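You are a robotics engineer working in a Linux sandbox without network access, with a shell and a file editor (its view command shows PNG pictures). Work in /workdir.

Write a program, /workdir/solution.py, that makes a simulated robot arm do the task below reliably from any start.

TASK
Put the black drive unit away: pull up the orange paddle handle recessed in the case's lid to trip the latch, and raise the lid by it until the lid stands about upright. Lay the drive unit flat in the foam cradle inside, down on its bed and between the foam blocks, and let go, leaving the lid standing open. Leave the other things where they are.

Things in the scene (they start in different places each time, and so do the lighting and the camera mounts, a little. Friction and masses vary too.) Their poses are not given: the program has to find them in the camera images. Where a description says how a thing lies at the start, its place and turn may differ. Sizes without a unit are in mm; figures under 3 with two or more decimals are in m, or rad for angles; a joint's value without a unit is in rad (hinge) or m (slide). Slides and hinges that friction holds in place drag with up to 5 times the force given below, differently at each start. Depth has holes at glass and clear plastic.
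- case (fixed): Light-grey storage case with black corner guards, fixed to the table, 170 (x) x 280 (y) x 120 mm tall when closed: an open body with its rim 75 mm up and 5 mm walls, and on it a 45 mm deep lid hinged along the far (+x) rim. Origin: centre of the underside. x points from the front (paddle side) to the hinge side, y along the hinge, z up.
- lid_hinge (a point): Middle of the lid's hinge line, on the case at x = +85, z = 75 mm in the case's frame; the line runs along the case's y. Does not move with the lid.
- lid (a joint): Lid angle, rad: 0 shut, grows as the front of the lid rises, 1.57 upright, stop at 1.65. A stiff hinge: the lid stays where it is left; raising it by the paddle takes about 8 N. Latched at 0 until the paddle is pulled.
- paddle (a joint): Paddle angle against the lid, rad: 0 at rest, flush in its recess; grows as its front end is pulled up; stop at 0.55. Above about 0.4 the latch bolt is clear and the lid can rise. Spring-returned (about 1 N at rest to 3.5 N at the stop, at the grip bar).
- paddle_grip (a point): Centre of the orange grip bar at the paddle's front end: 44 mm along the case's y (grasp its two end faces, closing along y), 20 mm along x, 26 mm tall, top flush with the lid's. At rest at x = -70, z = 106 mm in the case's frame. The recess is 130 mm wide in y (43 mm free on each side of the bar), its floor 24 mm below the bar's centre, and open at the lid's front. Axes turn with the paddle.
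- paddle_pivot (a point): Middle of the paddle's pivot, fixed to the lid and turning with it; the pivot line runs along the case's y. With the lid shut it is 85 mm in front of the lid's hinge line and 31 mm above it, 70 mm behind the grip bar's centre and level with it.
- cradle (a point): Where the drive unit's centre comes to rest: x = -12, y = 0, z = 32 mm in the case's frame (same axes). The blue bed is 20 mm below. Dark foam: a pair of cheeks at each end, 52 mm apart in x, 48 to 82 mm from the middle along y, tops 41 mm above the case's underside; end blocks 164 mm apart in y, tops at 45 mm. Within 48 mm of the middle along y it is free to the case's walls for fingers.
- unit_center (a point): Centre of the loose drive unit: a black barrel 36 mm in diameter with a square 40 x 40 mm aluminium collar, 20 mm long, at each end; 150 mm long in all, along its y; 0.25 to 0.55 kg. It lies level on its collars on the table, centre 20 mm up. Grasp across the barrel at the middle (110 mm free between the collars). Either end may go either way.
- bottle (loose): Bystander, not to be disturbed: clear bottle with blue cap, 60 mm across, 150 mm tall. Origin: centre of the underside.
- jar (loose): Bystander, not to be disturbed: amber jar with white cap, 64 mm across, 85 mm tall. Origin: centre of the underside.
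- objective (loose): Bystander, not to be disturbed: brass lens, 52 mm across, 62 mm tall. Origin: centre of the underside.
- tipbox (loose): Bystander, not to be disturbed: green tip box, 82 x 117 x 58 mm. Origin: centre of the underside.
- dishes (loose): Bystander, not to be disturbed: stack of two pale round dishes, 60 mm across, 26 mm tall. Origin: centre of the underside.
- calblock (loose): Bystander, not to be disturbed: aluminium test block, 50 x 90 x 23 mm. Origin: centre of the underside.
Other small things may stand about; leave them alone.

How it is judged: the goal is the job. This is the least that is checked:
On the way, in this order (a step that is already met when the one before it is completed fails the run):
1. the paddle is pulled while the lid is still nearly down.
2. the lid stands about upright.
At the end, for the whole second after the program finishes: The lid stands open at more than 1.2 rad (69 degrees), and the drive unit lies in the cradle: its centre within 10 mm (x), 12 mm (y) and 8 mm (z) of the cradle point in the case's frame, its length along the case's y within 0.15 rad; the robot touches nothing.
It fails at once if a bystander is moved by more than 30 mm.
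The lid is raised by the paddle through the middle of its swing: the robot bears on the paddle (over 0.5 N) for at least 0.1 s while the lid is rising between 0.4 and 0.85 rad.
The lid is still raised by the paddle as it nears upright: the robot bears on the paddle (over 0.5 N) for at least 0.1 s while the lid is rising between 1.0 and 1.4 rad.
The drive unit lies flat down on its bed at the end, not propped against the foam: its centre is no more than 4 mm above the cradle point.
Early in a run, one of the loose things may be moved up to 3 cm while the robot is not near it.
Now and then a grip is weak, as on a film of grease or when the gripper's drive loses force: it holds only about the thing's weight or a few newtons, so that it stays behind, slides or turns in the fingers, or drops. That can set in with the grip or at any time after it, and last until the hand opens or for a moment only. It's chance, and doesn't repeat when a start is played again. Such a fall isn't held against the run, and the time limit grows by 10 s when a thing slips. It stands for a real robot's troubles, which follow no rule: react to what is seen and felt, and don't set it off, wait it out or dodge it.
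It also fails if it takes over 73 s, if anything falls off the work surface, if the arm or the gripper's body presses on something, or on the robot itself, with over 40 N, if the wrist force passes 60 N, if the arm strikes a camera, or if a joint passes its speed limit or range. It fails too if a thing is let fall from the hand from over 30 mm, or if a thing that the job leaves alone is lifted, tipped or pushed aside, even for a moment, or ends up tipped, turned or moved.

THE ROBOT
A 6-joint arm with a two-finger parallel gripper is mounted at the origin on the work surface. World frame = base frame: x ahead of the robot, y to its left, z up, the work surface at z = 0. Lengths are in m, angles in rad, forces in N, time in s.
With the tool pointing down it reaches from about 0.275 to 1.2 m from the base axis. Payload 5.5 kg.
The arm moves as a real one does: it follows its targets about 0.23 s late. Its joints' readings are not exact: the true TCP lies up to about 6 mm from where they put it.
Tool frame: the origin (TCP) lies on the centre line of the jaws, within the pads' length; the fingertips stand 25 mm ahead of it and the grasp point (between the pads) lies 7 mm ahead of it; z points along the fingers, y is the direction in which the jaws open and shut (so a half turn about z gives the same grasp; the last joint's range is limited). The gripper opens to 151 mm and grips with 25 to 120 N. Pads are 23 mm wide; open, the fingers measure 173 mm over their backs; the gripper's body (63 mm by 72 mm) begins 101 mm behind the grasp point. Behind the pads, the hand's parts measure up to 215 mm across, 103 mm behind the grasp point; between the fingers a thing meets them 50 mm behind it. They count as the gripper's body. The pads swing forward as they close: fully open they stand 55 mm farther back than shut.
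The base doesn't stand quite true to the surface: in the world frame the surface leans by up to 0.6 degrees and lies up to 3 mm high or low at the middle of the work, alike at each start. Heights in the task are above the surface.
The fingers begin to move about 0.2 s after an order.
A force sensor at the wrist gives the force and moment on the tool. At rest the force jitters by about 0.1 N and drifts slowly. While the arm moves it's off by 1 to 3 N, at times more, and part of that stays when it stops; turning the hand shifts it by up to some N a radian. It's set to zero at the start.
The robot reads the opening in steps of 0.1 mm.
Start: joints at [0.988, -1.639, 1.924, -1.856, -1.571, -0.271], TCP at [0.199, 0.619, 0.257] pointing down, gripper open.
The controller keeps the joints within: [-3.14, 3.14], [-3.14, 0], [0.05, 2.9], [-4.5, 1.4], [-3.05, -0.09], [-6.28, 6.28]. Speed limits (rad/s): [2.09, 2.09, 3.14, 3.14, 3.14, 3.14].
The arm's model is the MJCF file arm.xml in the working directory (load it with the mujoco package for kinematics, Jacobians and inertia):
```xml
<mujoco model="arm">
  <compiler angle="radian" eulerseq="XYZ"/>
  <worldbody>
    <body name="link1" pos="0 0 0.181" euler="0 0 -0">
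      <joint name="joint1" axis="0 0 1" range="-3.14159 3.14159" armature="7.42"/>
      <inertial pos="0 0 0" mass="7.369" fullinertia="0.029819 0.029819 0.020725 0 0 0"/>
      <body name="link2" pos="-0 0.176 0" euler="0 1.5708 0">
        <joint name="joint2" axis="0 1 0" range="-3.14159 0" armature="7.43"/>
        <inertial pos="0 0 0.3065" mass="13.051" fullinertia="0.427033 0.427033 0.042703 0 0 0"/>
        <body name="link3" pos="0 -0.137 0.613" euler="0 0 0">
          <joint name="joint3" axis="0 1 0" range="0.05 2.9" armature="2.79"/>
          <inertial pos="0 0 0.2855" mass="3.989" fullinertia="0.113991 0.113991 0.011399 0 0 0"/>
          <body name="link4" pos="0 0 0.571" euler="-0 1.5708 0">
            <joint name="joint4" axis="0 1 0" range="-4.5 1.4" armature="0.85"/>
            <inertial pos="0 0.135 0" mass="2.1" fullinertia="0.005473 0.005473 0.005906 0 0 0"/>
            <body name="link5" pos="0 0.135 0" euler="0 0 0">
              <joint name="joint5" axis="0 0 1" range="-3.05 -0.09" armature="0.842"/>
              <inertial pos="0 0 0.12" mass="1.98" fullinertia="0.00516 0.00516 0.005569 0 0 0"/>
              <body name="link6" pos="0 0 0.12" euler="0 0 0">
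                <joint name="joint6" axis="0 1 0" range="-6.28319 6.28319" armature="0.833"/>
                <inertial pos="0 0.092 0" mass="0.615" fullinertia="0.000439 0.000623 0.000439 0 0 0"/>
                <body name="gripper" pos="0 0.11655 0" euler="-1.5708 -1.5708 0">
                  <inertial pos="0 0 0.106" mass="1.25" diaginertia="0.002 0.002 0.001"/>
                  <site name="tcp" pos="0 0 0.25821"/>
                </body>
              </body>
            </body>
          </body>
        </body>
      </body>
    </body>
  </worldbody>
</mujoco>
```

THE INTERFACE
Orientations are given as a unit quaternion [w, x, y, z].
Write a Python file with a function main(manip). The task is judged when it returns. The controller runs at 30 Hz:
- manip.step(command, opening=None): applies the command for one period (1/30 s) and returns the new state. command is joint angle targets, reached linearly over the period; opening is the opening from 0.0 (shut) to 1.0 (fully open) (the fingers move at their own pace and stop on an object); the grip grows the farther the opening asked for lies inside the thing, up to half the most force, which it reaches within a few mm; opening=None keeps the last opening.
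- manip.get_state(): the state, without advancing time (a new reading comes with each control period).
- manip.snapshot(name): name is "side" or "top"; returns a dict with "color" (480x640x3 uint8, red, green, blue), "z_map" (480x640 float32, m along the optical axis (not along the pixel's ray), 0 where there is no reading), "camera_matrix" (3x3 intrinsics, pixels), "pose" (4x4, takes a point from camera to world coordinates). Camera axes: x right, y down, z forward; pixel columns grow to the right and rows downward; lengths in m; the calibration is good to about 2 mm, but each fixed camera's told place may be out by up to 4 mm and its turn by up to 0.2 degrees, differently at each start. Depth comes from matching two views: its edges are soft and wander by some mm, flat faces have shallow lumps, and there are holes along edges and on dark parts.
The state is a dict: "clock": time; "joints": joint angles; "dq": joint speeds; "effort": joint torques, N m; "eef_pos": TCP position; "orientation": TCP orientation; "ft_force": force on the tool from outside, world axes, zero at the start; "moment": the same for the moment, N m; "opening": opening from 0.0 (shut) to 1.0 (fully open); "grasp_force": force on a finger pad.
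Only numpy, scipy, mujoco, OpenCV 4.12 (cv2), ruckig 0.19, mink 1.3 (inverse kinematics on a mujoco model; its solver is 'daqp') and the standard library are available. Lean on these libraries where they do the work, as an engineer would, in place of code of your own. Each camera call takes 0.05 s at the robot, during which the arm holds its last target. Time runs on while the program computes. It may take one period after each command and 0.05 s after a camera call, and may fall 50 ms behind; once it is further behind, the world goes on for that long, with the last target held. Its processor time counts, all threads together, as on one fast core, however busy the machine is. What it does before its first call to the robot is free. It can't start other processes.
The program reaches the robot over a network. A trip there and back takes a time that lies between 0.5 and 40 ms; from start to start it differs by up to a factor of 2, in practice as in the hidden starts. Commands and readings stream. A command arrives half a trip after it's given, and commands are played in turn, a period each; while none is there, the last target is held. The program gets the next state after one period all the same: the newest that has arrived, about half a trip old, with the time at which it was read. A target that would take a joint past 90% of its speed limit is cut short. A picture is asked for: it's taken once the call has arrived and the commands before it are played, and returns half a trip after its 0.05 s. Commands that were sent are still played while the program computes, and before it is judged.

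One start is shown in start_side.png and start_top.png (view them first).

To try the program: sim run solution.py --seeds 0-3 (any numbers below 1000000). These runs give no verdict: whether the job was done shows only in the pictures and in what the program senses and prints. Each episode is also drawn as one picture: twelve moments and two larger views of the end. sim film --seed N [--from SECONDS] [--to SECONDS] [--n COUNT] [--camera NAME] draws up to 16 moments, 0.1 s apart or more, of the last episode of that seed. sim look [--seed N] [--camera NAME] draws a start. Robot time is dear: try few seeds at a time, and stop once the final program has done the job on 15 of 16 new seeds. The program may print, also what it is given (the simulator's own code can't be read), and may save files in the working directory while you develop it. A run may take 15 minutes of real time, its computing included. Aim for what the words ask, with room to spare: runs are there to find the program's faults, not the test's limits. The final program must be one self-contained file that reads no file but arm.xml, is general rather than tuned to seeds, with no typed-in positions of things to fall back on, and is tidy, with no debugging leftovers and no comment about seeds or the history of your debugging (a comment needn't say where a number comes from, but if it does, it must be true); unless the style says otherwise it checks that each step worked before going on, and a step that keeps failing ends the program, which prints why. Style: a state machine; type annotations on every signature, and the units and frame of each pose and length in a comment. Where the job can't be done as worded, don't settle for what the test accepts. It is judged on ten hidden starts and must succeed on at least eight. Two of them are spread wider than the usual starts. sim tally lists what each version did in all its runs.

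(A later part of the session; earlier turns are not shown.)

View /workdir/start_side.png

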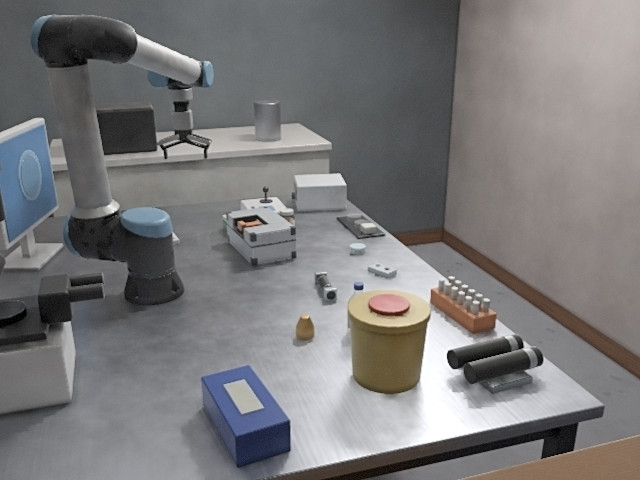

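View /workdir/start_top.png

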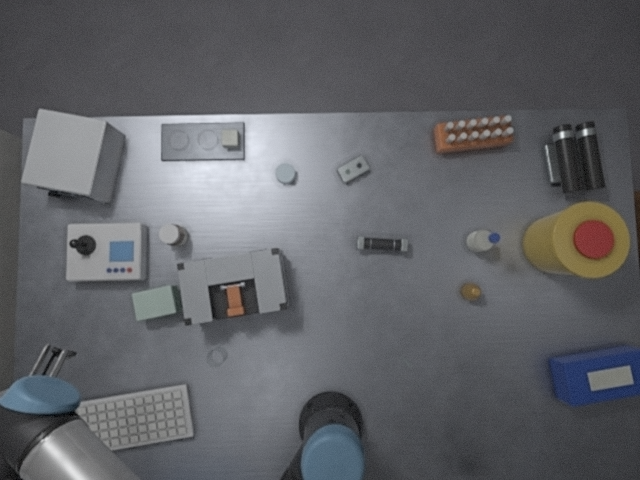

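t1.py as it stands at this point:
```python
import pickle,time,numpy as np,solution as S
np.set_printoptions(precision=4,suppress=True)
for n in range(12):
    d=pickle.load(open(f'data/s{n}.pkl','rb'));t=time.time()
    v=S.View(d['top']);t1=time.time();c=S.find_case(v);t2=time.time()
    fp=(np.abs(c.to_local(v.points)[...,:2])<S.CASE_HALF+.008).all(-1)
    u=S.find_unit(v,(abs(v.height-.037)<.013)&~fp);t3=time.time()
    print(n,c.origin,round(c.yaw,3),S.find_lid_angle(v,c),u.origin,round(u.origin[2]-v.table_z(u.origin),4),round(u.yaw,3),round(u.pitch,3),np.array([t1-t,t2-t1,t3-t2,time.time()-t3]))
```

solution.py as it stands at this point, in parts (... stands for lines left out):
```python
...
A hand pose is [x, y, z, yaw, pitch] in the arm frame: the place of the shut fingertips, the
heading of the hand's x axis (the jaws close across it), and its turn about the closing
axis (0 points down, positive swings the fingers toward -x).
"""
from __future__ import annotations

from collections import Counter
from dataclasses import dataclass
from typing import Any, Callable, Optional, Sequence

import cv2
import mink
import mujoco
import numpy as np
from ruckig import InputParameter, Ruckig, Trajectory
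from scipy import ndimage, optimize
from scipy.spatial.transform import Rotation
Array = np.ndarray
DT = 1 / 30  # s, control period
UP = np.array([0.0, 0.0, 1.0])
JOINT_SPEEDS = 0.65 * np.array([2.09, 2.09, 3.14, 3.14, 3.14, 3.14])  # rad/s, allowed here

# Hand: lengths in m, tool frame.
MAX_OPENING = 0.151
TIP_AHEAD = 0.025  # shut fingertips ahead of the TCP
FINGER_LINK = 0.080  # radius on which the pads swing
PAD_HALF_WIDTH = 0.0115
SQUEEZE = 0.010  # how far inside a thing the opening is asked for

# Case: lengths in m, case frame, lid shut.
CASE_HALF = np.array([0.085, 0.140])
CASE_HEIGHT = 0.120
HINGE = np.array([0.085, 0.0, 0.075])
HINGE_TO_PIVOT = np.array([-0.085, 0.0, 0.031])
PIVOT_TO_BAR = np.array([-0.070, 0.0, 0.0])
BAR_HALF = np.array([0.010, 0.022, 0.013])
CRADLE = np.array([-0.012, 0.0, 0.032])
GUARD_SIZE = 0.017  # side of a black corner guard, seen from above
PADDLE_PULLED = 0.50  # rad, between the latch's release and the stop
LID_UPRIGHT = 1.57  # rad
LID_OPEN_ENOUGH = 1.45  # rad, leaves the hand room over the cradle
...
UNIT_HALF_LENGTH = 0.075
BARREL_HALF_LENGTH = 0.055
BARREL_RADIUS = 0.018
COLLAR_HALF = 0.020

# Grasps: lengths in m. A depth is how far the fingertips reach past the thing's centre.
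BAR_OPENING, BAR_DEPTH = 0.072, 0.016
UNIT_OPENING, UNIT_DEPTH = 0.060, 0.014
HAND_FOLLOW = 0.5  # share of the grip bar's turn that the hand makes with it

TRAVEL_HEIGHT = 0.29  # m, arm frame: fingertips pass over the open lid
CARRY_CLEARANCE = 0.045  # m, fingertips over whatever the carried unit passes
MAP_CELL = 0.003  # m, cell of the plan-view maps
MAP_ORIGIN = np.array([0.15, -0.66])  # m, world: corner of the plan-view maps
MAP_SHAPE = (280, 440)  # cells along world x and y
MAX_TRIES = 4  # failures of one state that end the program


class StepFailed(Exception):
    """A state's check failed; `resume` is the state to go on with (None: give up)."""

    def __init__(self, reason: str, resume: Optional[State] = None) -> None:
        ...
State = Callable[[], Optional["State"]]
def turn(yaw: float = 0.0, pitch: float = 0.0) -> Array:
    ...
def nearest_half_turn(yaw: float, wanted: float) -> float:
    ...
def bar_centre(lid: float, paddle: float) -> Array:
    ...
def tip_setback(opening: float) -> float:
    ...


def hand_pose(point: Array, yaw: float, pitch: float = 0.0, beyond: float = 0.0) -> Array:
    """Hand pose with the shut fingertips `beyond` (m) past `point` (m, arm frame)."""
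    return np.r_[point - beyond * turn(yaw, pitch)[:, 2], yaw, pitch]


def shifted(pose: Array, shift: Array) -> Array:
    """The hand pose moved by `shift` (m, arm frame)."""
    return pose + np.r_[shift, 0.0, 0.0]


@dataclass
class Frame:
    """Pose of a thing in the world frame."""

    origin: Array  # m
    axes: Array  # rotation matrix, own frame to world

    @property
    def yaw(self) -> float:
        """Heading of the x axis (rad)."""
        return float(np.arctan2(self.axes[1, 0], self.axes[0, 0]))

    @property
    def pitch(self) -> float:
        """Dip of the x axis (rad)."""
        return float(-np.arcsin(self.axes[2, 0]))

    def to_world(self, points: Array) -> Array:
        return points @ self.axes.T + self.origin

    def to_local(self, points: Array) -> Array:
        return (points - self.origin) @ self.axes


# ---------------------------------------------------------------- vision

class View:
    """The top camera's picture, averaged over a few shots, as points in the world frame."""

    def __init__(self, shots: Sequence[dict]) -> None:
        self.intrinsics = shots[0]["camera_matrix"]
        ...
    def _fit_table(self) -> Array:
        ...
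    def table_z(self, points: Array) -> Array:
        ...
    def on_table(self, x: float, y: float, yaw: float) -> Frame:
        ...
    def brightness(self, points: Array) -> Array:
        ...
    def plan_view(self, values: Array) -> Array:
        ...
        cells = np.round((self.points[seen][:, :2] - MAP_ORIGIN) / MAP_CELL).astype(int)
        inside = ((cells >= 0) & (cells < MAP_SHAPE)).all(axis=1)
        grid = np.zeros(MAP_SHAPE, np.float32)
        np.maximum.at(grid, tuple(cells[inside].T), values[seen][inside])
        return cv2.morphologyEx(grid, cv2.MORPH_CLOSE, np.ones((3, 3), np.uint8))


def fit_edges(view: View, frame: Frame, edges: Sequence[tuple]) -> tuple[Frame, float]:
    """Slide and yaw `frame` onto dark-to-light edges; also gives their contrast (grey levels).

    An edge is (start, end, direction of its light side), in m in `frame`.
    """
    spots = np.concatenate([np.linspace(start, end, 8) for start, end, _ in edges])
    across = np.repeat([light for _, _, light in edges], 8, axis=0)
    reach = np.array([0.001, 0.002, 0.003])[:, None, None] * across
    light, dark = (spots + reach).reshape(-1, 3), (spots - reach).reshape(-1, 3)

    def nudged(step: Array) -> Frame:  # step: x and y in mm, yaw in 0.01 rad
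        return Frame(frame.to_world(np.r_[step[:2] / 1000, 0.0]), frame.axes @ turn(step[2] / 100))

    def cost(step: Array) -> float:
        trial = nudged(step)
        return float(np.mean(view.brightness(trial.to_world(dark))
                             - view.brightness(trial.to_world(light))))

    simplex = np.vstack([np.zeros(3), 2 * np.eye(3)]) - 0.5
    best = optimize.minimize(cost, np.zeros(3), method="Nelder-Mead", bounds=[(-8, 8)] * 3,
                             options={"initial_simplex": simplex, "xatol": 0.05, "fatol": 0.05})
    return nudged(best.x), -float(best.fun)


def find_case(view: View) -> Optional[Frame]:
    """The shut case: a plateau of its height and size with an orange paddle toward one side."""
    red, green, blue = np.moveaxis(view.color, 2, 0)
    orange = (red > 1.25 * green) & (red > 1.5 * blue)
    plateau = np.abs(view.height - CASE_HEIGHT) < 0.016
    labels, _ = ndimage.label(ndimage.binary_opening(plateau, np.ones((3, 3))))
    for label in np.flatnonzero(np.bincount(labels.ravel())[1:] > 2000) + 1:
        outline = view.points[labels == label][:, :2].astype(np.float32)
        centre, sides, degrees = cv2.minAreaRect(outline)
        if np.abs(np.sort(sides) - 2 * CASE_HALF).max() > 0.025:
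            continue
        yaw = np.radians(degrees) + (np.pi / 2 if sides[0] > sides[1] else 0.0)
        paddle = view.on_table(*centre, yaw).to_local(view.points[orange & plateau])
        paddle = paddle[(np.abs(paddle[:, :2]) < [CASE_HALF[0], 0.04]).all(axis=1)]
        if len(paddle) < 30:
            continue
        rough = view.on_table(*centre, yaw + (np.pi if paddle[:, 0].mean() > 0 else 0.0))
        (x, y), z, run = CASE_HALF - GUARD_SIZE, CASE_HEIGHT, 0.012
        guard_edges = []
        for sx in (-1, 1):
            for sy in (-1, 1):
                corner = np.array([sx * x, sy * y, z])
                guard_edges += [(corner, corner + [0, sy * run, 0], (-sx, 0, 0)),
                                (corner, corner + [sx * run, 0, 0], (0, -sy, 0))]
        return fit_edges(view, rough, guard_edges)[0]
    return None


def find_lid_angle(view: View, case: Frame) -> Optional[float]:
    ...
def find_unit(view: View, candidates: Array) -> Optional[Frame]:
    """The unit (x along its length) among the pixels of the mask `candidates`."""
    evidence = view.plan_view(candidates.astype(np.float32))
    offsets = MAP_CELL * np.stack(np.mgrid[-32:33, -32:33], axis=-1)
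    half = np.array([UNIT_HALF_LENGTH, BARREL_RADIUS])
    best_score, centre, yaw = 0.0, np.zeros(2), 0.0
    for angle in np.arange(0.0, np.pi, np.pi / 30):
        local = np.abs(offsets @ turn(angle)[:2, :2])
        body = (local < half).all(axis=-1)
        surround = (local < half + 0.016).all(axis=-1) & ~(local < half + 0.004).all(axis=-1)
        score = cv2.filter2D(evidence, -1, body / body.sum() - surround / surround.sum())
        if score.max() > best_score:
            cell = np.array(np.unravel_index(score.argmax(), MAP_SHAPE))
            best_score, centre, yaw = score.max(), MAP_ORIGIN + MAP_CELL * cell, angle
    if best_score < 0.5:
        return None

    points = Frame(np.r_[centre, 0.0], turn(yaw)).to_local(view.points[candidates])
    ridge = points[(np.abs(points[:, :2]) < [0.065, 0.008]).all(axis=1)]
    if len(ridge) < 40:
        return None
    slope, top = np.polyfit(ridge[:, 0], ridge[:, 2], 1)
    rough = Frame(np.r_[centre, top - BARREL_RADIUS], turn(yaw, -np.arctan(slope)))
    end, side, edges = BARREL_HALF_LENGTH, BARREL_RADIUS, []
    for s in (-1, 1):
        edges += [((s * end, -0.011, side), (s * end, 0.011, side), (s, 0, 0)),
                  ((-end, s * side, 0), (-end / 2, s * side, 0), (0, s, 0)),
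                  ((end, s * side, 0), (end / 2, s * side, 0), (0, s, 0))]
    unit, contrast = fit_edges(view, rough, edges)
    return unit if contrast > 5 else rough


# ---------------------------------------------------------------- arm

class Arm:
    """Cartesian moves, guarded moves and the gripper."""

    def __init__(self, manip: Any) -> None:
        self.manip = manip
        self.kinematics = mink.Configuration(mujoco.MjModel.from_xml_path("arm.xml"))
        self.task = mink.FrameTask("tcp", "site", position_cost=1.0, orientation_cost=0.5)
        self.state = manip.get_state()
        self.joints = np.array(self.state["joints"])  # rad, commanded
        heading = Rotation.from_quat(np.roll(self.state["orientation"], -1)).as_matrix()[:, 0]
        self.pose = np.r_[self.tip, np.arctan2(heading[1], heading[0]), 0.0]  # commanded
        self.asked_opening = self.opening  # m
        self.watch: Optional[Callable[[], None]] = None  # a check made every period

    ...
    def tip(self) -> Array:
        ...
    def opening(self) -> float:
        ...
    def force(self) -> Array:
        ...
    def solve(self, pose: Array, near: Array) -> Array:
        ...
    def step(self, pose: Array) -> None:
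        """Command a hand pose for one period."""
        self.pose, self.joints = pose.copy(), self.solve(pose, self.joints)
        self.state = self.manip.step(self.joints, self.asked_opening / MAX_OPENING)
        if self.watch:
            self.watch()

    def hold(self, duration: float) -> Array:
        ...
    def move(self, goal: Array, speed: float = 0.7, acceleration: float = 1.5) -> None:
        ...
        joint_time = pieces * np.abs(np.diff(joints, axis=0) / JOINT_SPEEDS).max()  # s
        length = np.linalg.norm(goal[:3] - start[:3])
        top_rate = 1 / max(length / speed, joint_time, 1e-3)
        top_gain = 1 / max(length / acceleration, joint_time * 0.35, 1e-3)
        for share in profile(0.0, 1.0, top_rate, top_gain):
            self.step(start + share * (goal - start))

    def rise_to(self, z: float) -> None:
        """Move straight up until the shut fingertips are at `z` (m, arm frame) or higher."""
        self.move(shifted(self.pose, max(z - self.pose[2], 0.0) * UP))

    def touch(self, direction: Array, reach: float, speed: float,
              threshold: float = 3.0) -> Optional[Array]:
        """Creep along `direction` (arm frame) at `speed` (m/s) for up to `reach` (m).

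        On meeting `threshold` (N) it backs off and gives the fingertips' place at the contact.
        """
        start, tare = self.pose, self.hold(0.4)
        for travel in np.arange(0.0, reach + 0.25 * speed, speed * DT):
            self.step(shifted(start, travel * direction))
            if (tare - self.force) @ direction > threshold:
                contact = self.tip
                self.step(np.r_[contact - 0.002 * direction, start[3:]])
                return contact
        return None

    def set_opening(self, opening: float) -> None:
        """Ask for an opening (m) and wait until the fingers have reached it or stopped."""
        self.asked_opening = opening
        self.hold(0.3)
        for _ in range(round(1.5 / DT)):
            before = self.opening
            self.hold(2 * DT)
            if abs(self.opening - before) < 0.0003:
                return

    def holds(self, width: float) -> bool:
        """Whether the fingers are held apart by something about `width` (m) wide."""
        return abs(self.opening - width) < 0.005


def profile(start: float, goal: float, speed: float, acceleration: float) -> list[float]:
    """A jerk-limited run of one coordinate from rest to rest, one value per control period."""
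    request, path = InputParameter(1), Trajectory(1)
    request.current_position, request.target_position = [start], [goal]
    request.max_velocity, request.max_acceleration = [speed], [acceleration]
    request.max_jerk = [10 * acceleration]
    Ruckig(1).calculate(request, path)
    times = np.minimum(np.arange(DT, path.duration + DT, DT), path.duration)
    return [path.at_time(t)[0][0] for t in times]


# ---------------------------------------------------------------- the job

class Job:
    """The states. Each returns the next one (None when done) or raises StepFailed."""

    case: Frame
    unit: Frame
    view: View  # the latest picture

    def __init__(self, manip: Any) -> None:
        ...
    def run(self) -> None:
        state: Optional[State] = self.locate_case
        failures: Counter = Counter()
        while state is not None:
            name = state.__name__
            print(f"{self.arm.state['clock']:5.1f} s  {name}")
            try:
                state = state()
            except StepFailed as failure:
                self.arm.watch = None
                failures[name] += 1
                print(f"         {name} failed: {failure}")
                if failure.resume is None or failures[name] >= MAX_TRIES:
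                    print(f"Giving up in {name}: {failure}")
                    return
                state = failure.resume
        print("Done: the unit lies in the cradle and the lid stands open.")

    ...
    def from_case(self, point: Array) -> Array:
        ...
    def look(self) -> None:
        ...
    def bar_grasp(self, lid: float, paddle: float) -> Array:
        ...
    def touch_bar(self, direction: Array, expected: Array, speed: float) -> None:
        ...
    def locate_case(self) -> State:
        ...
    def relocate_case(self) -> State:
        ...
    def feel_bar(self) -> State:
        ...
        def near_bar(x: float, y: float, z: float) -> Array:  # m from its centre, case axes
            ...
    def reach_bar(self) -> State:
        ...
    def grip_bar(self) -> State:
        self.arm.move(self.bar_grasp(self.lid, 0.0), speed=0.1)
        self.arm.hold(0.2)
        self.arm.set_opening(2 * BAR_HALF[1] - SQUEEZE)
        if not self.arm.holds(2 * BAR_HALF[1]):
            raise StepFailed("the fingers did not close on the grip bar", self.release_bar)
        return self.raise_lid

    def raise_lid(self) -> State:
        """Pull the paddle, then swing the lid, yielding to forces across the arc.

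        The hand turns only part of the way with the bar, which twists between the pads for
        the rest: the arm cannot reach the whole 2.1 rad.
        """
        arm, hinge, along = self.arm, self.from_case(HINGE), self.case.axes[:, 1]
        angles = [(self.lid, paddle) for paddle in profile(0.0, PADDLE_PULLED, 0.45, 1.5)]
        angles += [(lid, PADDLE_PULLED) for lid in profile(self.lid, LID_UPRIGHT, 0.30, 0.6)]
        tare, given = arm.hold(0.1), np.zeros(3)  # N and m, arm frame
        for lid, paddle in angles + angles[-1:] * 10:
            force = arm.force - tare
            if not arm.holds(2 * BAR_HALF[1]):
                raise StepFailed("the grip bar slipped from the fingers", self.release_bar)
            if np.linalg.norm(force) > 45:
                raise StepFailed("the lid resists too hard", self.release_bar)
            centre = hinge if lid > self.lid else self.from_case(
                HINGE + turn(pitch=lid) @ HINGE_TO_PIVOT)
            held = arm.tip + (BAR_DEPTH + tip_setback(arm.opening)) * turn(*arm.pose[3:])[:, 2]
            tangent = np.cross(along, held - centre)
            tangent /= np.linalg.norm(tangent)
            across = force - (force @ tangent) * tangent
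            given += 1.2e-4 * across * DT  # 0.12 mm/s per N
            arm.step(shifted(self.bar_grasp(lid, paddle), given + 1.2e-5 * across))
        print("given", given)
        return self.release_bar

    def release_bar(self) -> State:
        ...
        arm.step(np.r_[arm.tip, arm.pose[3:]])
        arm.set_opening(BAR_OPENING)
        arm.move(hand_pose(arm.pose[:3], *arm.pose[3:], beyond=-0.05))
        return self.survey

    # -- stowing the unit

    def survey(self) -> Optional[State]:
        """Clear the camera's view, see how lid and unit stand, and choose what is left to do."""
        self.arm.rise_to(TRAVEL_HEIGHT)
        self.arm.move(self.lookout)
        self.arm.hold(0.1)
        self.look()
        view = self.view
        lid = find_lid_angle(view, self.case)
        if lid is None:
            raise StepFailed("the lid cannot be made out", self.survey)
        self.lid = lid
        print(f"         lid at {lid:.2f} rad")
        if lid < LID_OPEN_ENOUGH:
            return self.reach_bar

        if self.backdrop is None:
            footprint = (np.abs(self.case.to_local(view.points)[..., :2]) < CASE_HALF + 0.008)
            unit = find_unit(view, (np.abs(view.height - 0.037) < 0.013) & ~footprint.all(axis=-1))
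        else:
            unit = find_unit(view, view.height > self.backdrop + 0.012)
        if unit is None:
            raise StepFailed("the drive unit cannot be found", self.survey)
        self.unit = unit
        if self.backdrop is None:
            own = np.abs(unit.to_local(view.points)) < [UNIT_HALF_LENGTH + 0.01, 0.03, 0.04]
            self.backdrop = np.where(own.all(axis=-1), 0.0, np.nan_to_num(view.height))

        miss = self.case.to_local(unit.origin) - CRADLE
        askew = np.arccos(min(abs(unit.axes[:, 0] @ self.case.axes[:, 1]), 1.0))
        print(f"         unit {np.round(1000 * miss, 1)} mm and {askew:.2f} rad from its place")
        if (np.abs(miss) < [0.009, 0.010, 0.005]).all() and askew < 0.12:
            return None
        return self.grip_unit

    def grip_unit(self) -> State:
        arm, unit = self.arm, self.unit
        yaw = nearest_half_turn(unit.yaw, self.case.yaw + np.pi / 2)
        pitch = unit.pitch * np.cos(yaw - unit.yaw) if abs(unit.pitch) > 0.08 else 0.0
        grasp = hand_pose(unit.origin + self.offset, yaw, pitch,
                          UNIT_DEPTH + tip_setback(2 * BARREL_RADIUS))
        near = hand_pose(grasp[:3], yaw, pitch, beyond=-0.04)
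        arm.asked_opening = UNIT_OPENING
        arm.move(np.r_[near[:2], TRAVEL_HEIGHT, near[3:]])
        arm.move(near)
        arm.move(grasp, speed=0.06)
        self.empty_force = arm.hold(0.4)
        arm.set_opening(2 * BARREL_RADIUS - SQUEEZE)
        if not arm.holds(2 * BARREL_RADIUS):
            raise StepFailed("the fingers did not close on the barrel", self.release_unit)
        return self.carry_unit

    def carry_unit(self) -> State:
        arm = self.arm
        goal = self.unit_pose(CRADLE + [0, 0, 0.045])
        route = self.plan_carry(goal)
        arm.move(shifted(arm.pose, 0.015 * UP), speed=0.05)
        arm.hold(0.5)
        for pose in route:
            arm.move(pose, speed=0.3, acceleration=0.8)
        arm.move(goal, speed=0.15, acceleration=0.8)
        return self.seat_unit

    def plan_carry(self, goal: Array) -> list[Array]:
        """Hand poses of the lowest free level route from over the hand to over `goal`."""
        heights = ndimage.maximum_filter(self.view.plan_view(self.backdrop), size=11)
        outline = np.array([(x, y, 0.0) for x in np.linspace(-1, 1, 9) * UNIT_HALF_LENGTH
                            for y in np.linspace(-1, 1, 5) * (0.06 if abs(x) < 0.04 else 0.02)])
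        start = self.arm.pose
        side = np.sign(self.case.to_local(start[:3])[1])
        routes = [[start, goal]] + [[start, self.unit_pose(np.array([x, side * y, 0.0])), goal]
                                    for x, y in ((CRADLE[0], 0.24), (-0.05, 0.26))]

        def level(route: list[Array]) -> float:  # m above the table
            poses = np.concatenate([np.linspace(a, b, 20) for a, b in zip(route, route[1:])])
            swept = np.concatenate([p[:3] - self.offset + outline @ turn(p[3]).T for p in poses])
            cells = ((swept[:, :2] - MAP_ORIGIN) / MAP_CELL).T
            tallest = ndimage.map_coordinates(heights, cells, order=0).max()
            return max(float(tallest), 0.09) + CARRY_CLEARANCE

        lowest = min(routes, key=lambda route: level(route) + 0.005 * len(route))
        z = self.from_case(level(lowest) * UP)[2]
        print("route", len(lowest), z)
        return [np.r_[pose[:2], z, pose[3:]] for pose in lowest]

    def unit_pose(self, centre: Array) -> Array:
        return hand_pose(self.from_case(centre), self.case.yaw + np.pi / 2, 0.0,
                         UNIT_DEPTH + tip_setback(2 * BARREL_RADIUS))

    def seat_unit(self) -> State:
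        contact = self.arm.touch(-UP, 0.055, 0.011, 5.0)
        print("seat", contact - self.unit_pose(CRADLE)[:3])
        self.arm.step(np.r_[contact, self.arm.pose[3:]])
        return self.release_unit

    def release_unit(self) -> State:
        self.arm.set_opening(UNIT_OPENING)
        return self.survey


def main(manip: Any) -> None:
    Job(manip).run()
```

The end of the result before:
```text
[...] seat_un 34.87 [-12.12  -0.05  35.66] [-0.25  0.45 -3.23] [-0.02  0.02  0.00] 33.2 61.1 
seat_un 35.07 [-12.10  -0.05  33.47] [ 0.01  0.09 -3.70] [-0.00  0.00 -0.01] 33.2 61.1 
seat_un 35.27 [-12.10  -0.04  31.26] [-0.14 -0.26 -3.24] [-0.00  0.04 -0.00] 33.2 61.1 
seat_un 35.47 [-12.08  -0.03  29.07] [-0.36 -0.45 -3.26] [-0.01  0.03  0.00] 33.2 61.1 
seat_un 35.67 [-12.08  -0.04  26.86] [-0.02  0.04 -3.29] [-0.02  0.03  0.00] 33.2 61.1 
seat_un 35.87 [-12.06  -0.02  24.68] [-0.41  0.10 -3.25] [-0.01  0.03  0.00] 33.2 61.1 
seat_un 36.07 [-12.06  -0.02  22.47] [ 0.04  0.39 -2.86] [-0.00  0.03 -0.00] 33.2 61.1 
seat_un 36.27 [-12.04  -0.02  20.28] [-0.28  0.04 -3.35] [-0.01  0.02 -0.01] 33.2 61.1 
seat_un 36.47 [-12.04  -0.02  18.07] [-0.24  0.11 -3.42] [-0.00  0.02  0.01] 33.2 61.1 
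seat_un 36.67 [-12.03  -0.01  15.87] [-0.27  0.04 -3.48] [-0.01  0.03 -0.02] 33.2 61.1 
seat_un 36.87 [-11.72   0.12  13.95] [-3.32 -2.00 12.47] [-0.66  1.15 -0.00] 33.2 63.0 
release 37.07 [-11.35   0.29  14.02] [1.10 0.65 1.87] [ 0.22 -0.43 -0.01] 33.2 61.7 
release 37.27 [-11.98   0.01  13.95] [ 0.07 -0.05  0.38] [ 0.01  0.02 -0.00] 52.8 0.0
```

```bash
cd /workdir; cat > t2.py <<'E'
import pickle,sys,cv2,numpy as np,solution as S
rows=[]
for n in sys.argv[1:]:
    d=pickle.load(open(f'data/r{n}.pkl','rb'));c=S.Frame(*d['case']);row=[]
    for k in (3,len(d['S'])-3):
        v=S.View(d['S'][k:k+3]);p=v.camera.to_local(c.origin)@v.intrinsics.T;u,w=(p[:2]/p[2]).astype(int)
        h=cv2.applyColorMap(np.uint8(np.clip(np.nan_to_num(v.height)/.09,0,1)*255),cv2.COLORMAP_TURBO);h[np.isnan(v.height)]=0
        row+=[cv2.resize(i[w-60:w+50,u-60:u+60],None,fx=4,fy=4,interpolation=cv2.INTER_NEAREST) for i in (np.uint8(v.color[:,:,::-1]),h)]
    rows.append(np.hstack(row))
cv2.imwrite('a.png',np.vstack(rows))
E
python t2.py 0
```

View /workdir/a.png

View /workdir/pics/film_15_0.png

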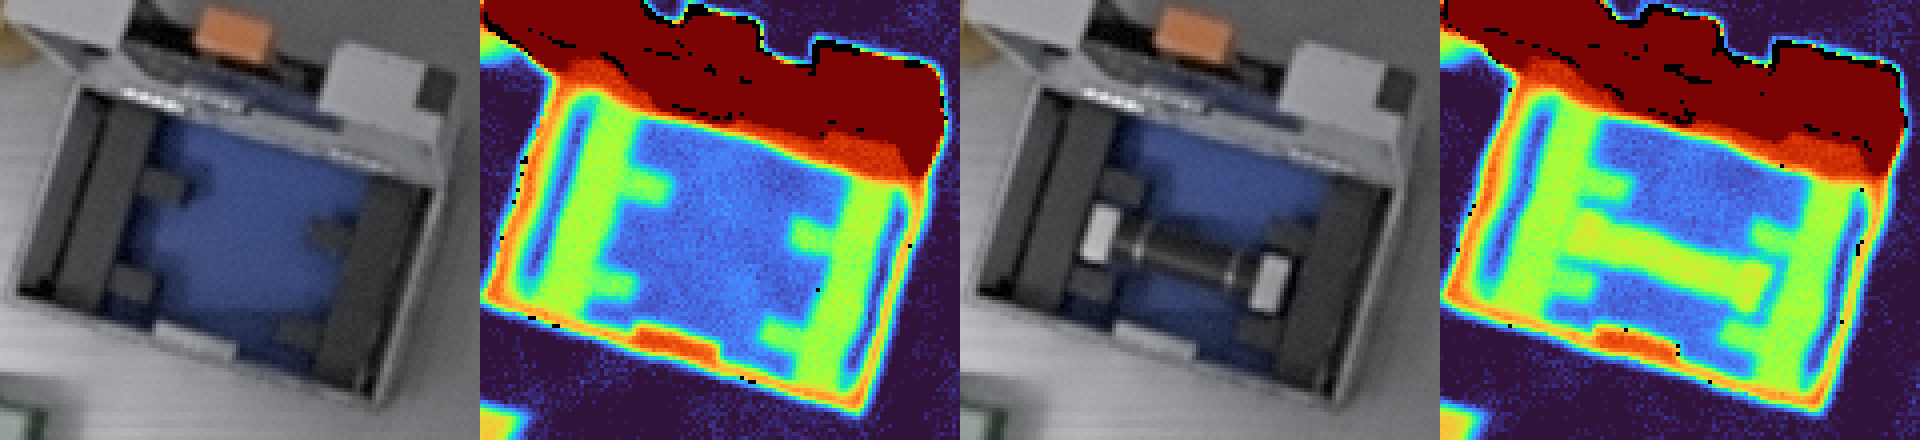

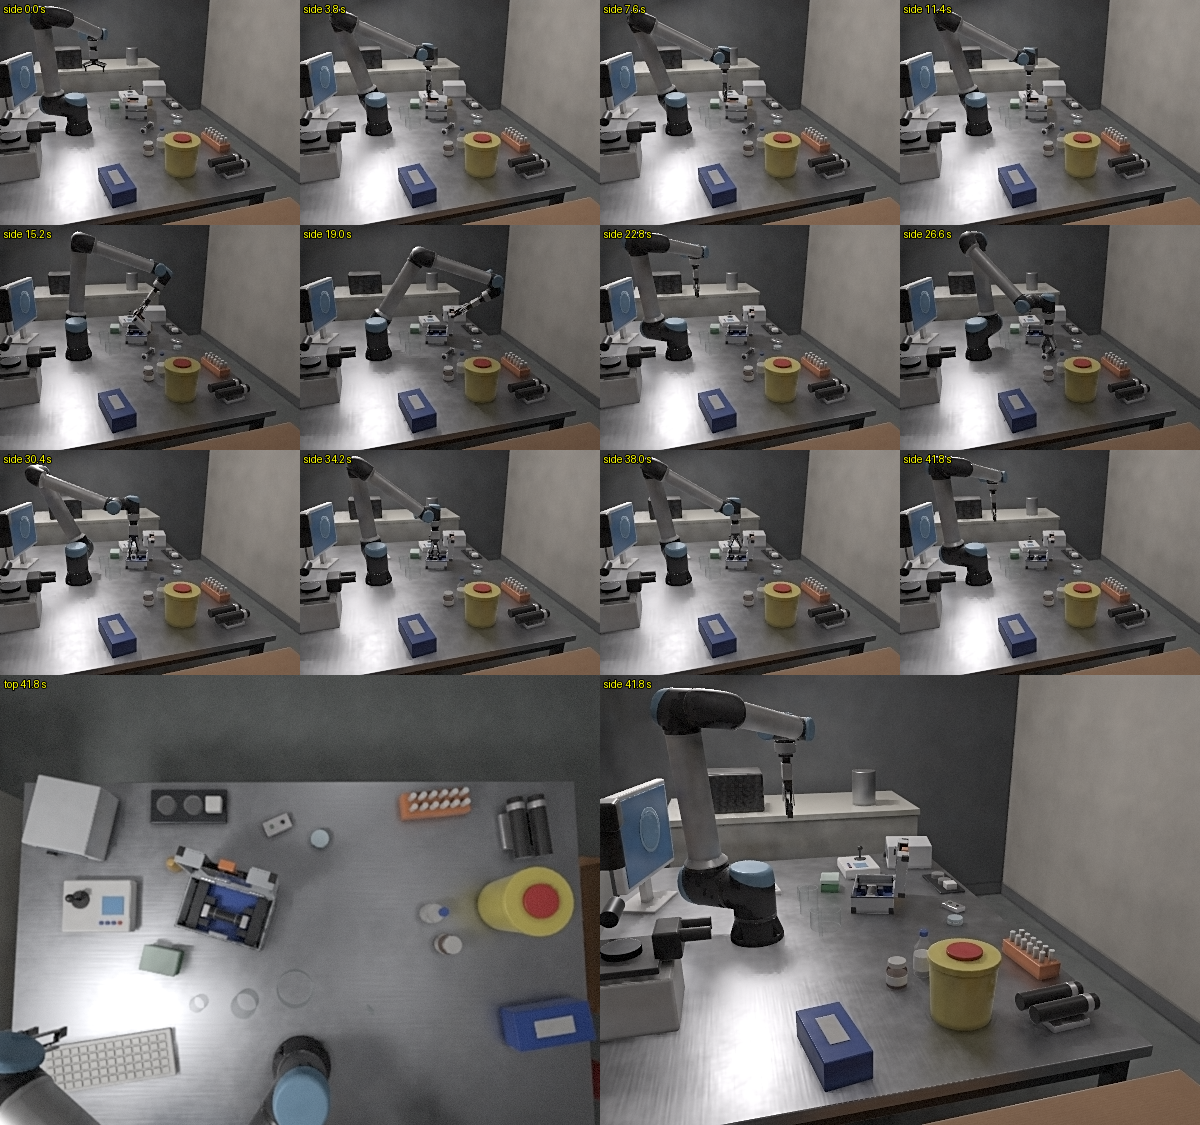

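```bash
cd /workdir; python - <<'E'
s=open('solution.py').read()
a=s.index('    points = Frame(np.r_[centre, 0.0], turn(yaw))');b=s.index('# ---------------------------------------------------------------- arm')
s=s[:a]+'''    unit, points = Frame(np.r_[centre, 0.0], turn(yaw)), view.points[candidates]
    for _ in range(2):  # lay the axis under the middle of the unit's upper side
        local = unit.to_local(points)
        local = local[(np.abs(local[:, :2]) < [0.068, 0.026]).all(axis=1)]
        ridge = local[np.abs(local[:, 1]) < 0.008]
        if len(ridge) < 40:
            return None
        rise, top = np.polyfit(ridge[:, 0], ridge[:, 2], 1)
        upper = local[np.abs(local[:, 2] - top - rise * local[:, 0]) < 0.008]
        veer, aside = np.polyfit(upper[:, 0], upper[:, 1], 1)
        unit = Frame(unit.to_world(np.array([0.0, aside, top - BARREL_RADIUS])),
                     unit.axes @ turn(np.arctan(veer), -np.arctan(rise)))

    end, top = BARREL_HALF_LENGTH, BARREL_RADIUS
    collar_edges = [((s * end, -0.011, top), (s * end, 0.011, top), (s, 0, 0)) for s in (-1, 1)]
    slid = [Frame(unit.origin + slide * unit.axes[:, 0], unit.axes)
            for slide in np.arange(-0.008, 0.008, 0.0005)]
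    return max(slid, key=lambda frame: edge_contrast(view, frame, collar_edges))


'''+s[b:]
a=s.index('def fit_edges');b=s.index('def find_case')
s=s[:a]+'''def edge_contrast(view: View, frame: Frame, edges: Sequence[tuple]) -> float:
    """Mean step in grey level across edges: (start, end, toward the light side), m in `frame`."""
    spots = np.concatenate([np.linspace(start, end, 8) for start, end, _ in edges])
    across = np.repeat([light for _, _, light in edges], 8, axis=0)
    reach = np.array([0.001, 0.002, 0.003])[:, None, None] * across
    light, dark = (frame.to_world((spots + side).reshape(-1, 3)) for side in (reach, -reach))
    return float(np.mean(view.brightness(light) - view.brightness(dark)))


def fit_corner_guards(view: View, rough: Frame) -> Frame:
    """The case's frame, slid and yawed from `rough` onto the corner guards' inner edges."""
    (x, y), run, edges = CASE_HALF - GUARD_SIZE, 0.012, []
    for sx, sy in product((-1, 1), repeat=2):
        corner = np.array([sx * x, sy * y, CASE_HEIGHT])
        edges += [(corner, corner + [0, sy * run, 0], (-sx, 0, 0)),
                  (corner, corner + [sx * run, 0, 0], (0, -sy, 0))]

    def nudged(step: Array) -> Frame:  # step: x and y in mm, yaw in 0.01 rad
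        return Frame(rough.to_world(np.r_[step[:2] / 1000, 0.0]), rough.axes @ turn(step[2] / 100))

    def cost(step: Array) -> float:
        return -edge_contrast(view, nudged(step), edges)

    simplex = np.vstack([np.zeros(3), 2 * np.eye(3)]) - 0.5
    best = optimize.minimize(cost, np.zeros(3), method="Nelder-Mead", bounds=[(-8, 8)] * 3,
                             options={"initial_simplex": simplex, "xatol": 0.05, "fatol": 0.05})
    return nudged(best.x)


'''+s[b:]
a=s.index('        rough = view.on_table(*centre, yaw + (np.pi');b=s.index('    return None\n\n\ndef find_lid_angle')
s=s[:a]+'''        yaw += np.pi if paddle[:, 0].mean() > 0 else 0.0
        return fit_corner_guards(view, view.on_table(*centre, yaw))
'''+s[b:]
s=s.replace("from dataclasses import dataclass\n","from dataclasses import dataclass\nfrom itertools import product\n")
s=s.replace("HAND_FOLLOW = 0.5 ","HAND_FOLLOW = 0.35 ")
s=s.replace('        print("given", given)\n','')
s=s.replace("threshold: float = 3.0","threshold: float = 4.0")
s=s.replace('''UNIT_OPENING, UNIT_DEPTH = 0.060, 0.014
''','''UNIT_OPENINGS, UNIT_DEPTHS = (0.060, 0.050), (0.014, 0.007)  # in order of preference
UNIT_SHIFTS = (0.0, 0.012, -0.012, 0.024, -0.024)  # of the grasp along the barrel
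FIRM_GRIP = 25.0  # N on a pad
''')
s=s.replace("PAD_HALF_WIDTH = 0.0115\n","PAD_HALF_WIDTH = 0.0115\nFINGER_THICKNESS = 0.011\nKNUCKLE = 0.035  # how far the hand stands out past the jaws and to their sides...\nKNUCKLE_HEIGHT = 0.050  # ...from this far behind the fingertips\n")
s=s.replace('''MAX_TRIES = 4''','''FOAM_BAND = (0.024, 0.040)  # m above its place: the unit has come down on top of the foam
SEAT_SEARCH = 0.006 * np.array(  # m, case frame: shifts tried in turn to get between the foam
    [(0, 0), (1, 0), (-1, 0), (0, 1), (0, -1), (1, 1), (-1, 1), (-1, -1), (1, -1), (0, 0)])
MAX_TRIES = 4''')
s=s.replace('''def shifted(pose''','''def rectangle(x: tuple[float, float], y: tuple[float, float]) -> Array:
    """Points (m, N x 3) at most 8 mm apart that fill a level rectangle with these limits (m)."""
    xs, ys = (np.linspace(low, high, int((high - low) / 0.008) + 2) for low, high in (x, y))
    return np.array(list(product(xs, ys, [0.0])))


def map_at(grid: Array, points: Array) -> Array:
    """Values of a plan-view map under world points (m, N x 3)."""
    return ndimage.map_coordinates(grid, ((points[:, :2] - MAP_ORIGIN) / MAP_CELL).T, order=0)


def shifted(pose''')
s=s.replace('''        if not self.arm.holds(2 * BAR_HALF[1]):
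            raise StepFailed("the fingers did not close on the grip bar", self.release_bar)
        return self.raise_lid''','''        if not self.arm.holds(2 * BAR_HALF[1]):
            raise StepFailed("the fingers did not close on the grip bar", self.release_bar)
        if not self.arm.grips_firmly():
            self.arm.set_opening(BAR_OPENING)
            raise StepFailed("the grip on the bar is weak", self.grip_bar)
        return self.raise_lid''')
s=s.replace('''        return abs(self.opening - width) < 0.005
''','''        return abs(self.opening - width) < 0.005

    def grips_firmly(self) -> bool:
        return self.state["grasp_force"] > FIRM_GRIP
''')
a=s.index('    def survey(');b=s.index('def main(')
s=s[:a]+'''    def survey(self) -> Optional[State]:
        """Clear the camera's view, see how lid and unit stand, and choose what is left to do."""
        self.arm.rise_to(TRAVEL_HEIGHT)
        self.arm.move(self.lookout)
        self.arm.hold(0.1)
        self.look()
        lid = find_lid_angle(self.view, self.case)
        if lid is None:
            raise StepFailed("the lid cannot be made out", self.survey)
        self.lid = lid
        print(f"         lid at {lid:.2f} rad")
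        if lid < LID_OPEN_ENOUGH:
            self.backdrop = None
            return self.reach_bar

        self.unit = self.locate_unit()
        miss = self.case.to_local(self.unit.origin) - CRADLE
        askew = np.arccos(min(abs(self.unit.axes[:, 0] @ self.case.axes[:, 1]), 1.0))
        print(f"         unit {np.round(1000 * miss, 1)} mm and {askew:.2f} rad from its place")
        stowed = (np.abs(miss) < [0.010, 0.012, 0.004]).all() and askew < 0.12
        return None if stowed else self.reach_unit

    def locate_unit(self) -> Frame:
        """Find the unit: first by its height on the table, later by what has changed since."""
        view = self.view
        if self.backdrop is None:
            in_case = np.abs(self.case.to_local(view.points)[..., :2]) < CASE_HALF + 0.008
            candidates = (np.abs(view.height - 0.037) < 0.013) & ~in_case.all(axis=-1)
        else:
            candidates = view.height > self.backdrop + 0.012
        unit = find_unit(view, candidates)
        if unit is None:
            raise StepFailed("the drive unit cannot be found", self.survey)
        if self.backdrop is None:
            own = np.abs(unit.to_local(view.points)) < [UNIT_HALF_LENGTH + 0.01, 0.03, 0.04]
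            heights = np.where(own.all(axis=-1), 0.0, np.nan_to_num(view.height))
            self.backdrop = np.where(np.isnan(view.height),
                                     ndimage.maximum_filter(heights, size=5), heights)
            self.obstacles = view.plan_view(heights)
        return unit

    def choose_grasp(self) -> tuple[Array, Grasp]:
        """The most preferred grasp (hand pose and how it holds) that has room, else the freest."""
        unit = self.unit
        yaw = nearest_half_turn(unit.yaw, self.case.yaw + np.pi / 2)
        slope = unit.pitch * np.cos(yaw - unit.yaw)
        pitch = float(np.clip(slope, -0.7, 0.7)) if abs(slope) > 0.08 else 0.0
        axes, options = turn(yaw, pitch), []
        for depth, opening, shift in product(UNIT_DEPTHS, UNIT_OPENINGS, UNIT_SHIFTS):
            grasp = Grasp(opening, depth + tip_setback(2 * BARREL_RADIUS), shift)
            pose = grasp.pose(unit.origin + self.offset, yaw, pitch)
            jaw, wide = opening / 2, PAD_HALF_WIDTH + 0.003
            finger = rectangle((-wide, wide), (jaw, jaw + FINGER_THICKNESS + 0.003))
            body = rectangle((-KNUCKLE, KNUCKLE), (-jaw - KNUCKLE, jaw + KNUCKLE))
            hand = np.vstack([finger, -finger, body + KNUCKLE_HEIGHT * UP])
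            hand = pose[:3] - self.offset + (hand + tip_setback(opening) * UP) @ axes.T
            room = np.min(hand[:, 2] - self.view.table_z(hand) - map_at(self.obstacles, hand))
            options.append((min(room, 0.0), pose, grasp))
        return max(options, key=lambda option: option[0])[1:]

    def reach_unit(self) -> State:
        arm = self.arm
        goal, self.grasp = self.choose_grasp()
        stand_off = self.grasp.beyond + COLLAR_HALF
        near = hand_pose(goal[:3], *goal[3:], beyond=-stand_off)
        arm.asked_opening = self.grasp.opening
        arm.move(np.r_[near[:2], TRAVEL_HEIGHT, near[3:]])
        arm.move(near)
        contact = arm.touch((goal - near)[:3] / stand_off, stand_off, 0.013)
        if contact is not None and np.linalg.norm(contact - goal[:3]) > self.grasp.beyond - 0.007:
            raise StepFailed("the fingers met something above the barrel's middle", self.survey)
        return self.grip_unit

    def grip_unit(self) -> State:
        """Close on the barrel and lift it clear of the ground to feel its weight."""
        arm, rest = self.arm, self.arm.pose
        empty = arm.hold(0.2)
        arm.set_opening(2 * BARREL_RADIUS - SQUEEZE)
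        if not arm.holds(2 * BARREL_RADIUS):
            raise StepFailed("the fingers did not close on the barrel", self.release_unit)
        if not arm.grips_firmly():
            arm.set_opening(self.grasp.opening)
            raise StepFailed("the grip on the barrel is weak", self.grip_unit)
        arm.move(shifted(rest, 0.020 * UP), speed=0.06)
        weight = (empty - arm.hold(0.5))[2]
        if not arm.holds(2 * BARREL_RADIUS):
            raise StepFailed("the unit stayed behind", self.release_unit)
        if weight < 1.2 or not arm.grips_firmly():
            arm.touch(-UP, 0.020, 0.013)
            raise StepFailed("the unit does not hang firmly in the hand", self.release_unit)
        return self.carry_unit

    def check_unit_held(self) -> None:
        if not self.arm.holds(2 * BARREL_RADIUS):
            raise StepFailed("the unit slipped from the fingers", self.release_unit)

    def carry_pose(self, centre: Array) -> Array:
        """Hand pose that holds the unit along the hinge, its centre at `centre` (m, case frame)."""
        return self.grasp.pose(self.from_case(centre), self.case.yaw + np.pi / 2, 0.0)

    def plan_carry(self) -> list[Array]:
        """Hand poses of the lowest free level route from over the hand to over the cradle."""
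        heights = ndimage.maximum_filter(self.obstacles, size=11)
        length, width = UNIT_HALF_LENGTH + abs(self.grasp.shift), BARREL_RADIUS + KNUCKLE
        outline = np.vstack([rectangle((-length, length), (-COLLAR_HALF, COLLAR_HALF)),
                             rectangle((-KNUCKLE, KNUCKLE), (-width, width))])
        start, goal = np.r_[self.arm.pose[:4], 0.0], self.carry_pose(CRADLE)
        side = np.sign(self.case.to_local(start[:3])[1])
        detours = [self.carry_pose(np.array([x, side * y, 0.0]))  # past the lid's edge
                   for x, y in ((CRADLE[0], 0.24), (-0.05, 0.26))]

        def level(route: list[Array]) -> float:  # m above the table
            poses = np.concatenate([np.linspace(a, b, 20) for a, b in zip(route, route[1:])])
            swept = np.concatenate([p[:3] - self.offset + outline @ turn(p[3]).T for p in poses])
            return max(float(map_at(heights, swept).max()), 0.09) + CARRY_CLEARANCE

        routes = [[start, goal]] + [[start, via, goal] for via in detours]
        lowest = min(routes, key=lambda route: level(route) + 0.005 * len(route))
        z = self.from_case(level(lowest) * UP)[2]
        return [np.r_[pose[:2], z, pose[3:]] for pose in lowest]

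    def carry_unit(self) -> State:
        self.arm.watch = self.check_unit_held
        for pose in self.plan_carry() + [self.carry_pose(CRADLE + 0.045 * UP)]:
            self.arm.move(pose, speed=0.3, acceleration=0.8)
        return self.seat_unit

    def seat_unit(self) -> State:
        """Lower the unit until its bed bears it, feeling for the gap if it lands on the foam."""
        arm, seat = self.arm, self.carry_pose(CRADLE)

        def lower(force: float) -> float:  # N; gives the height (m) over the seat it stopped at
            contact = arm.touch(-UP, arm.pose[2] - seat[2] + 0.010, 0.012, force)
            if contact is None:
                raise StepFailed("nothing bears the unit", self.release_unit)
            return float(contact[2] - seat[2])

        for shift in SEAT_SEARCH:
            arm.move(np.r_[seat[:2] + self.case.axes[:2, :2] @ shift, arm.pose[2:]], speed=0.05)
            height = lower(5.0)
            if not FOAM_BAND[0] < height < FOAM_BAND[1]:
                break
        if height > 0.003:  # it may have turned in the fingers: press it level
            height = lower(18.0)
        print(f"         borne {1000 * height:.1f} mm over its place")
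        if height > FOAM_BAND[0]:
            raise StepFailed("the unit does not go down between the foam", self.release_unit)
        arm.move(shifted(arm.pose, -0.001 * UP))
        return self.release_unit

    def release_unit(self) -> State:
        self.arm.watch = None
        self.arm.set_opening(self.grasp.opening)
        return self.survey


'''+s[b:]
s=s.replace('''# ---------------------------------------------------------------- vision''','''@dataclass
class Grasp:
    """How the hand holds the unit."""

    opening: float  # m, of the jaws on the way in and out
    beyond: float  # m, shut fingertips past the barrel's axis
    shift: float  # m, from the unit's centre along the hand's x

    def pose(self, centre: Array, yaw: float, pitch: float) -> Array:
        """Hand pose that has the unit's centre at `centre` (m, arm frame)."""
        return hand_pose(centre + self.shift * turn(yaw, pitch)[:, 0], yaw, pitch, self.beyond)


# ---------------------------------------------------------------- vision''')
s=s.replace('''    view: View  # the latest picture
''','''    grasp: Grasp
    view: View  # the latest picture
    obstacles: Array  # m above the table, plan-view map without the unit
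''')
a=s.index('        start, tare = self.pose, self.hold(0.4)');b=s.index('    def set_opening')
s=s[:a]+'''        start, tare = self.pose, self.hold(0.4)
        for travel in np.arange(0.0, reach + 0.25 * speed, speed * DT):
            self.step(shifted(start, min(travel, reach) * direction))
            if (tare - self.force) @ direction > threshold:
                contact = self.tip
                self.step(np.r_[contact - 0.002 * direction, start[3:]])
                return contact
        return None

'''+s[b:]
s=s.replace('''                self.arm.watch = None
                failures''','''                self.arm.watch = None
                self.arm.stop()
                failures''')
s=s.replace('''    def rise_to(''','''    def stop(self) -> None:
        """Brake from whatever speed was last commanded."""
        change = self.pose - self.previous_pose
        periods = int(np.linalg.norm(change[:3]) / (2.0 * DT ** 2))  # at 2 m/s^2
        for share in np.linspace(1.0, 0.0, periods + 2)[1:]:
            self.step(self.pose + share * change)

    def rise_to(''')
s=s.replace('''        self.pose, self.joints = pose.copy(), self.solve(pose, self.joints)
''','''        self.previous_pose, self.pose = self.pose, pose.copy()
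        self.joints = self.solve(pose, self.joints)
''')
s=s.replace('''        self.asked_opening = self.opening  # m''','''        self.previous_pose = self.pose
        self.asked_opening = self.opening  # m''')
open('solution.py','w').write(s)
E
python t1.py; cat > t3.py <<'E'
import pickle,sys,numpy as np,solution as S
for n in sys.argv[1:]:
    d=pickle.load(open(f'data/r{n}.pkl','rb'));j=S.Job.__new__(S.Job);j.case=S.Frame(*d['case']);j.backdrop=None;j.offset=d['off']
    for k in range(3,len(d['S']),3):
        j.view=S.View(d['S'][k:k+3]);j.unit=u=j.locate_unit();print(np.round(1000*(j.case.to_local(u.origin)-S.CRADLE),1),u.yaw-j.case.yaw,u.pitch,j.choose_grasp()[1])
E
python t3.py 0
```

```text
0 [ 0.5005  0.2414 -0.0013] -0.292 0.0 [ 0.4906 -0.1104  0.0181] 0.0191 0.831 0.012 [0.0257 0.0166 0.1659 0.0186]
1 [ 0.5846 -0.1551 -0.0006] 0.27 0.0 [0.5965 0.2145 0.0193] 0.0193 -0.049 -0.011 [0.0281 0.0182 0.1749 0.0168]
2 [ 0.5724 -0.1836  0.0024] 0.051 0.0 [0.5726 0.1783 0.0198] 0.019 2.325 0.002 [0.0296 0.0169 0.1671 0.0151]
3 [ 0.5082  0.1946 -0.0014] -0.246 0.0 [ 0.6195 -0.1181  0.0177] 0.0187 0.068 0.01 [0.0166 0.0192 0.17   0.0159]
4 [ 0.4687  0.2712 -0.0034] -0.256 0.0 [ 0.5633 -0.1039  0.0153] 0.0183 2.515 0.001 [0.0197 0.0162 0.1751 0.0153]
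5 [ 0.4929 -0.2282  0.0044] -0.132 0.0 [0.5157 0.2485 0.0224] 0.0189 2.637 -0.002 [0.0169 0.0166 0.1669 0.0146]
6 [0.4556 0.2295 0.003 ] -0.073 0.0 [ 0.4921 -0.063   0.0231] 0.0186 1.912 0.028 [0.0213 0.0169 0.1658 0.0156]
7 [0.4774 0.1882 0.0013] 0.17 0.0 [ 0.5876 -0.0507  0.0201] 0.0188 2.352 0.016 [0.0211 0.0172 0.1676 0.0156]
8 [ 0.5626 -0.2377 -0.0013] -0.163 0.005 [0.5229 0.2638 0.0172] 0.0199 2.983 0.01 [0.0171 0.0177 0.1665 0.0185]
9 [ 0.4288 -0.2514  0.0021] 0.164 0.0 [0.6053 0.0481 0.0199] 0.0192 1.463 -0.021 [0.0215 0.0182 0.1684 0.0144]
10 [ 0.5285  0.1269 -0.0033] -0.215 0.0 [ 0.5823 -0.2207  0.0159] 0.0195 2.892 -0.006 [0.0158 0.0183 0.1656 0.0151]
11 [ 0.4843  0.2566 -0.0004] -0.282 0.0 [ 0.3805 -0.205   0.0209] 0.0191 -0.069 0.011 [0.0173 0.018  0.1658 0.016 ]
[ 110.9 -355.3  -13.5] 1.1318713098092181 -0.016065630035381268 Grasp(opening=0.06, beyond=0.016051298920379695, shift=0.0)
[-1.3  2.6 -1. ] 1.5484857694568055 -0.006447484243977965 Grasp(opening=0.06, beyond=0.009051298920379695, shift=0.0)
```

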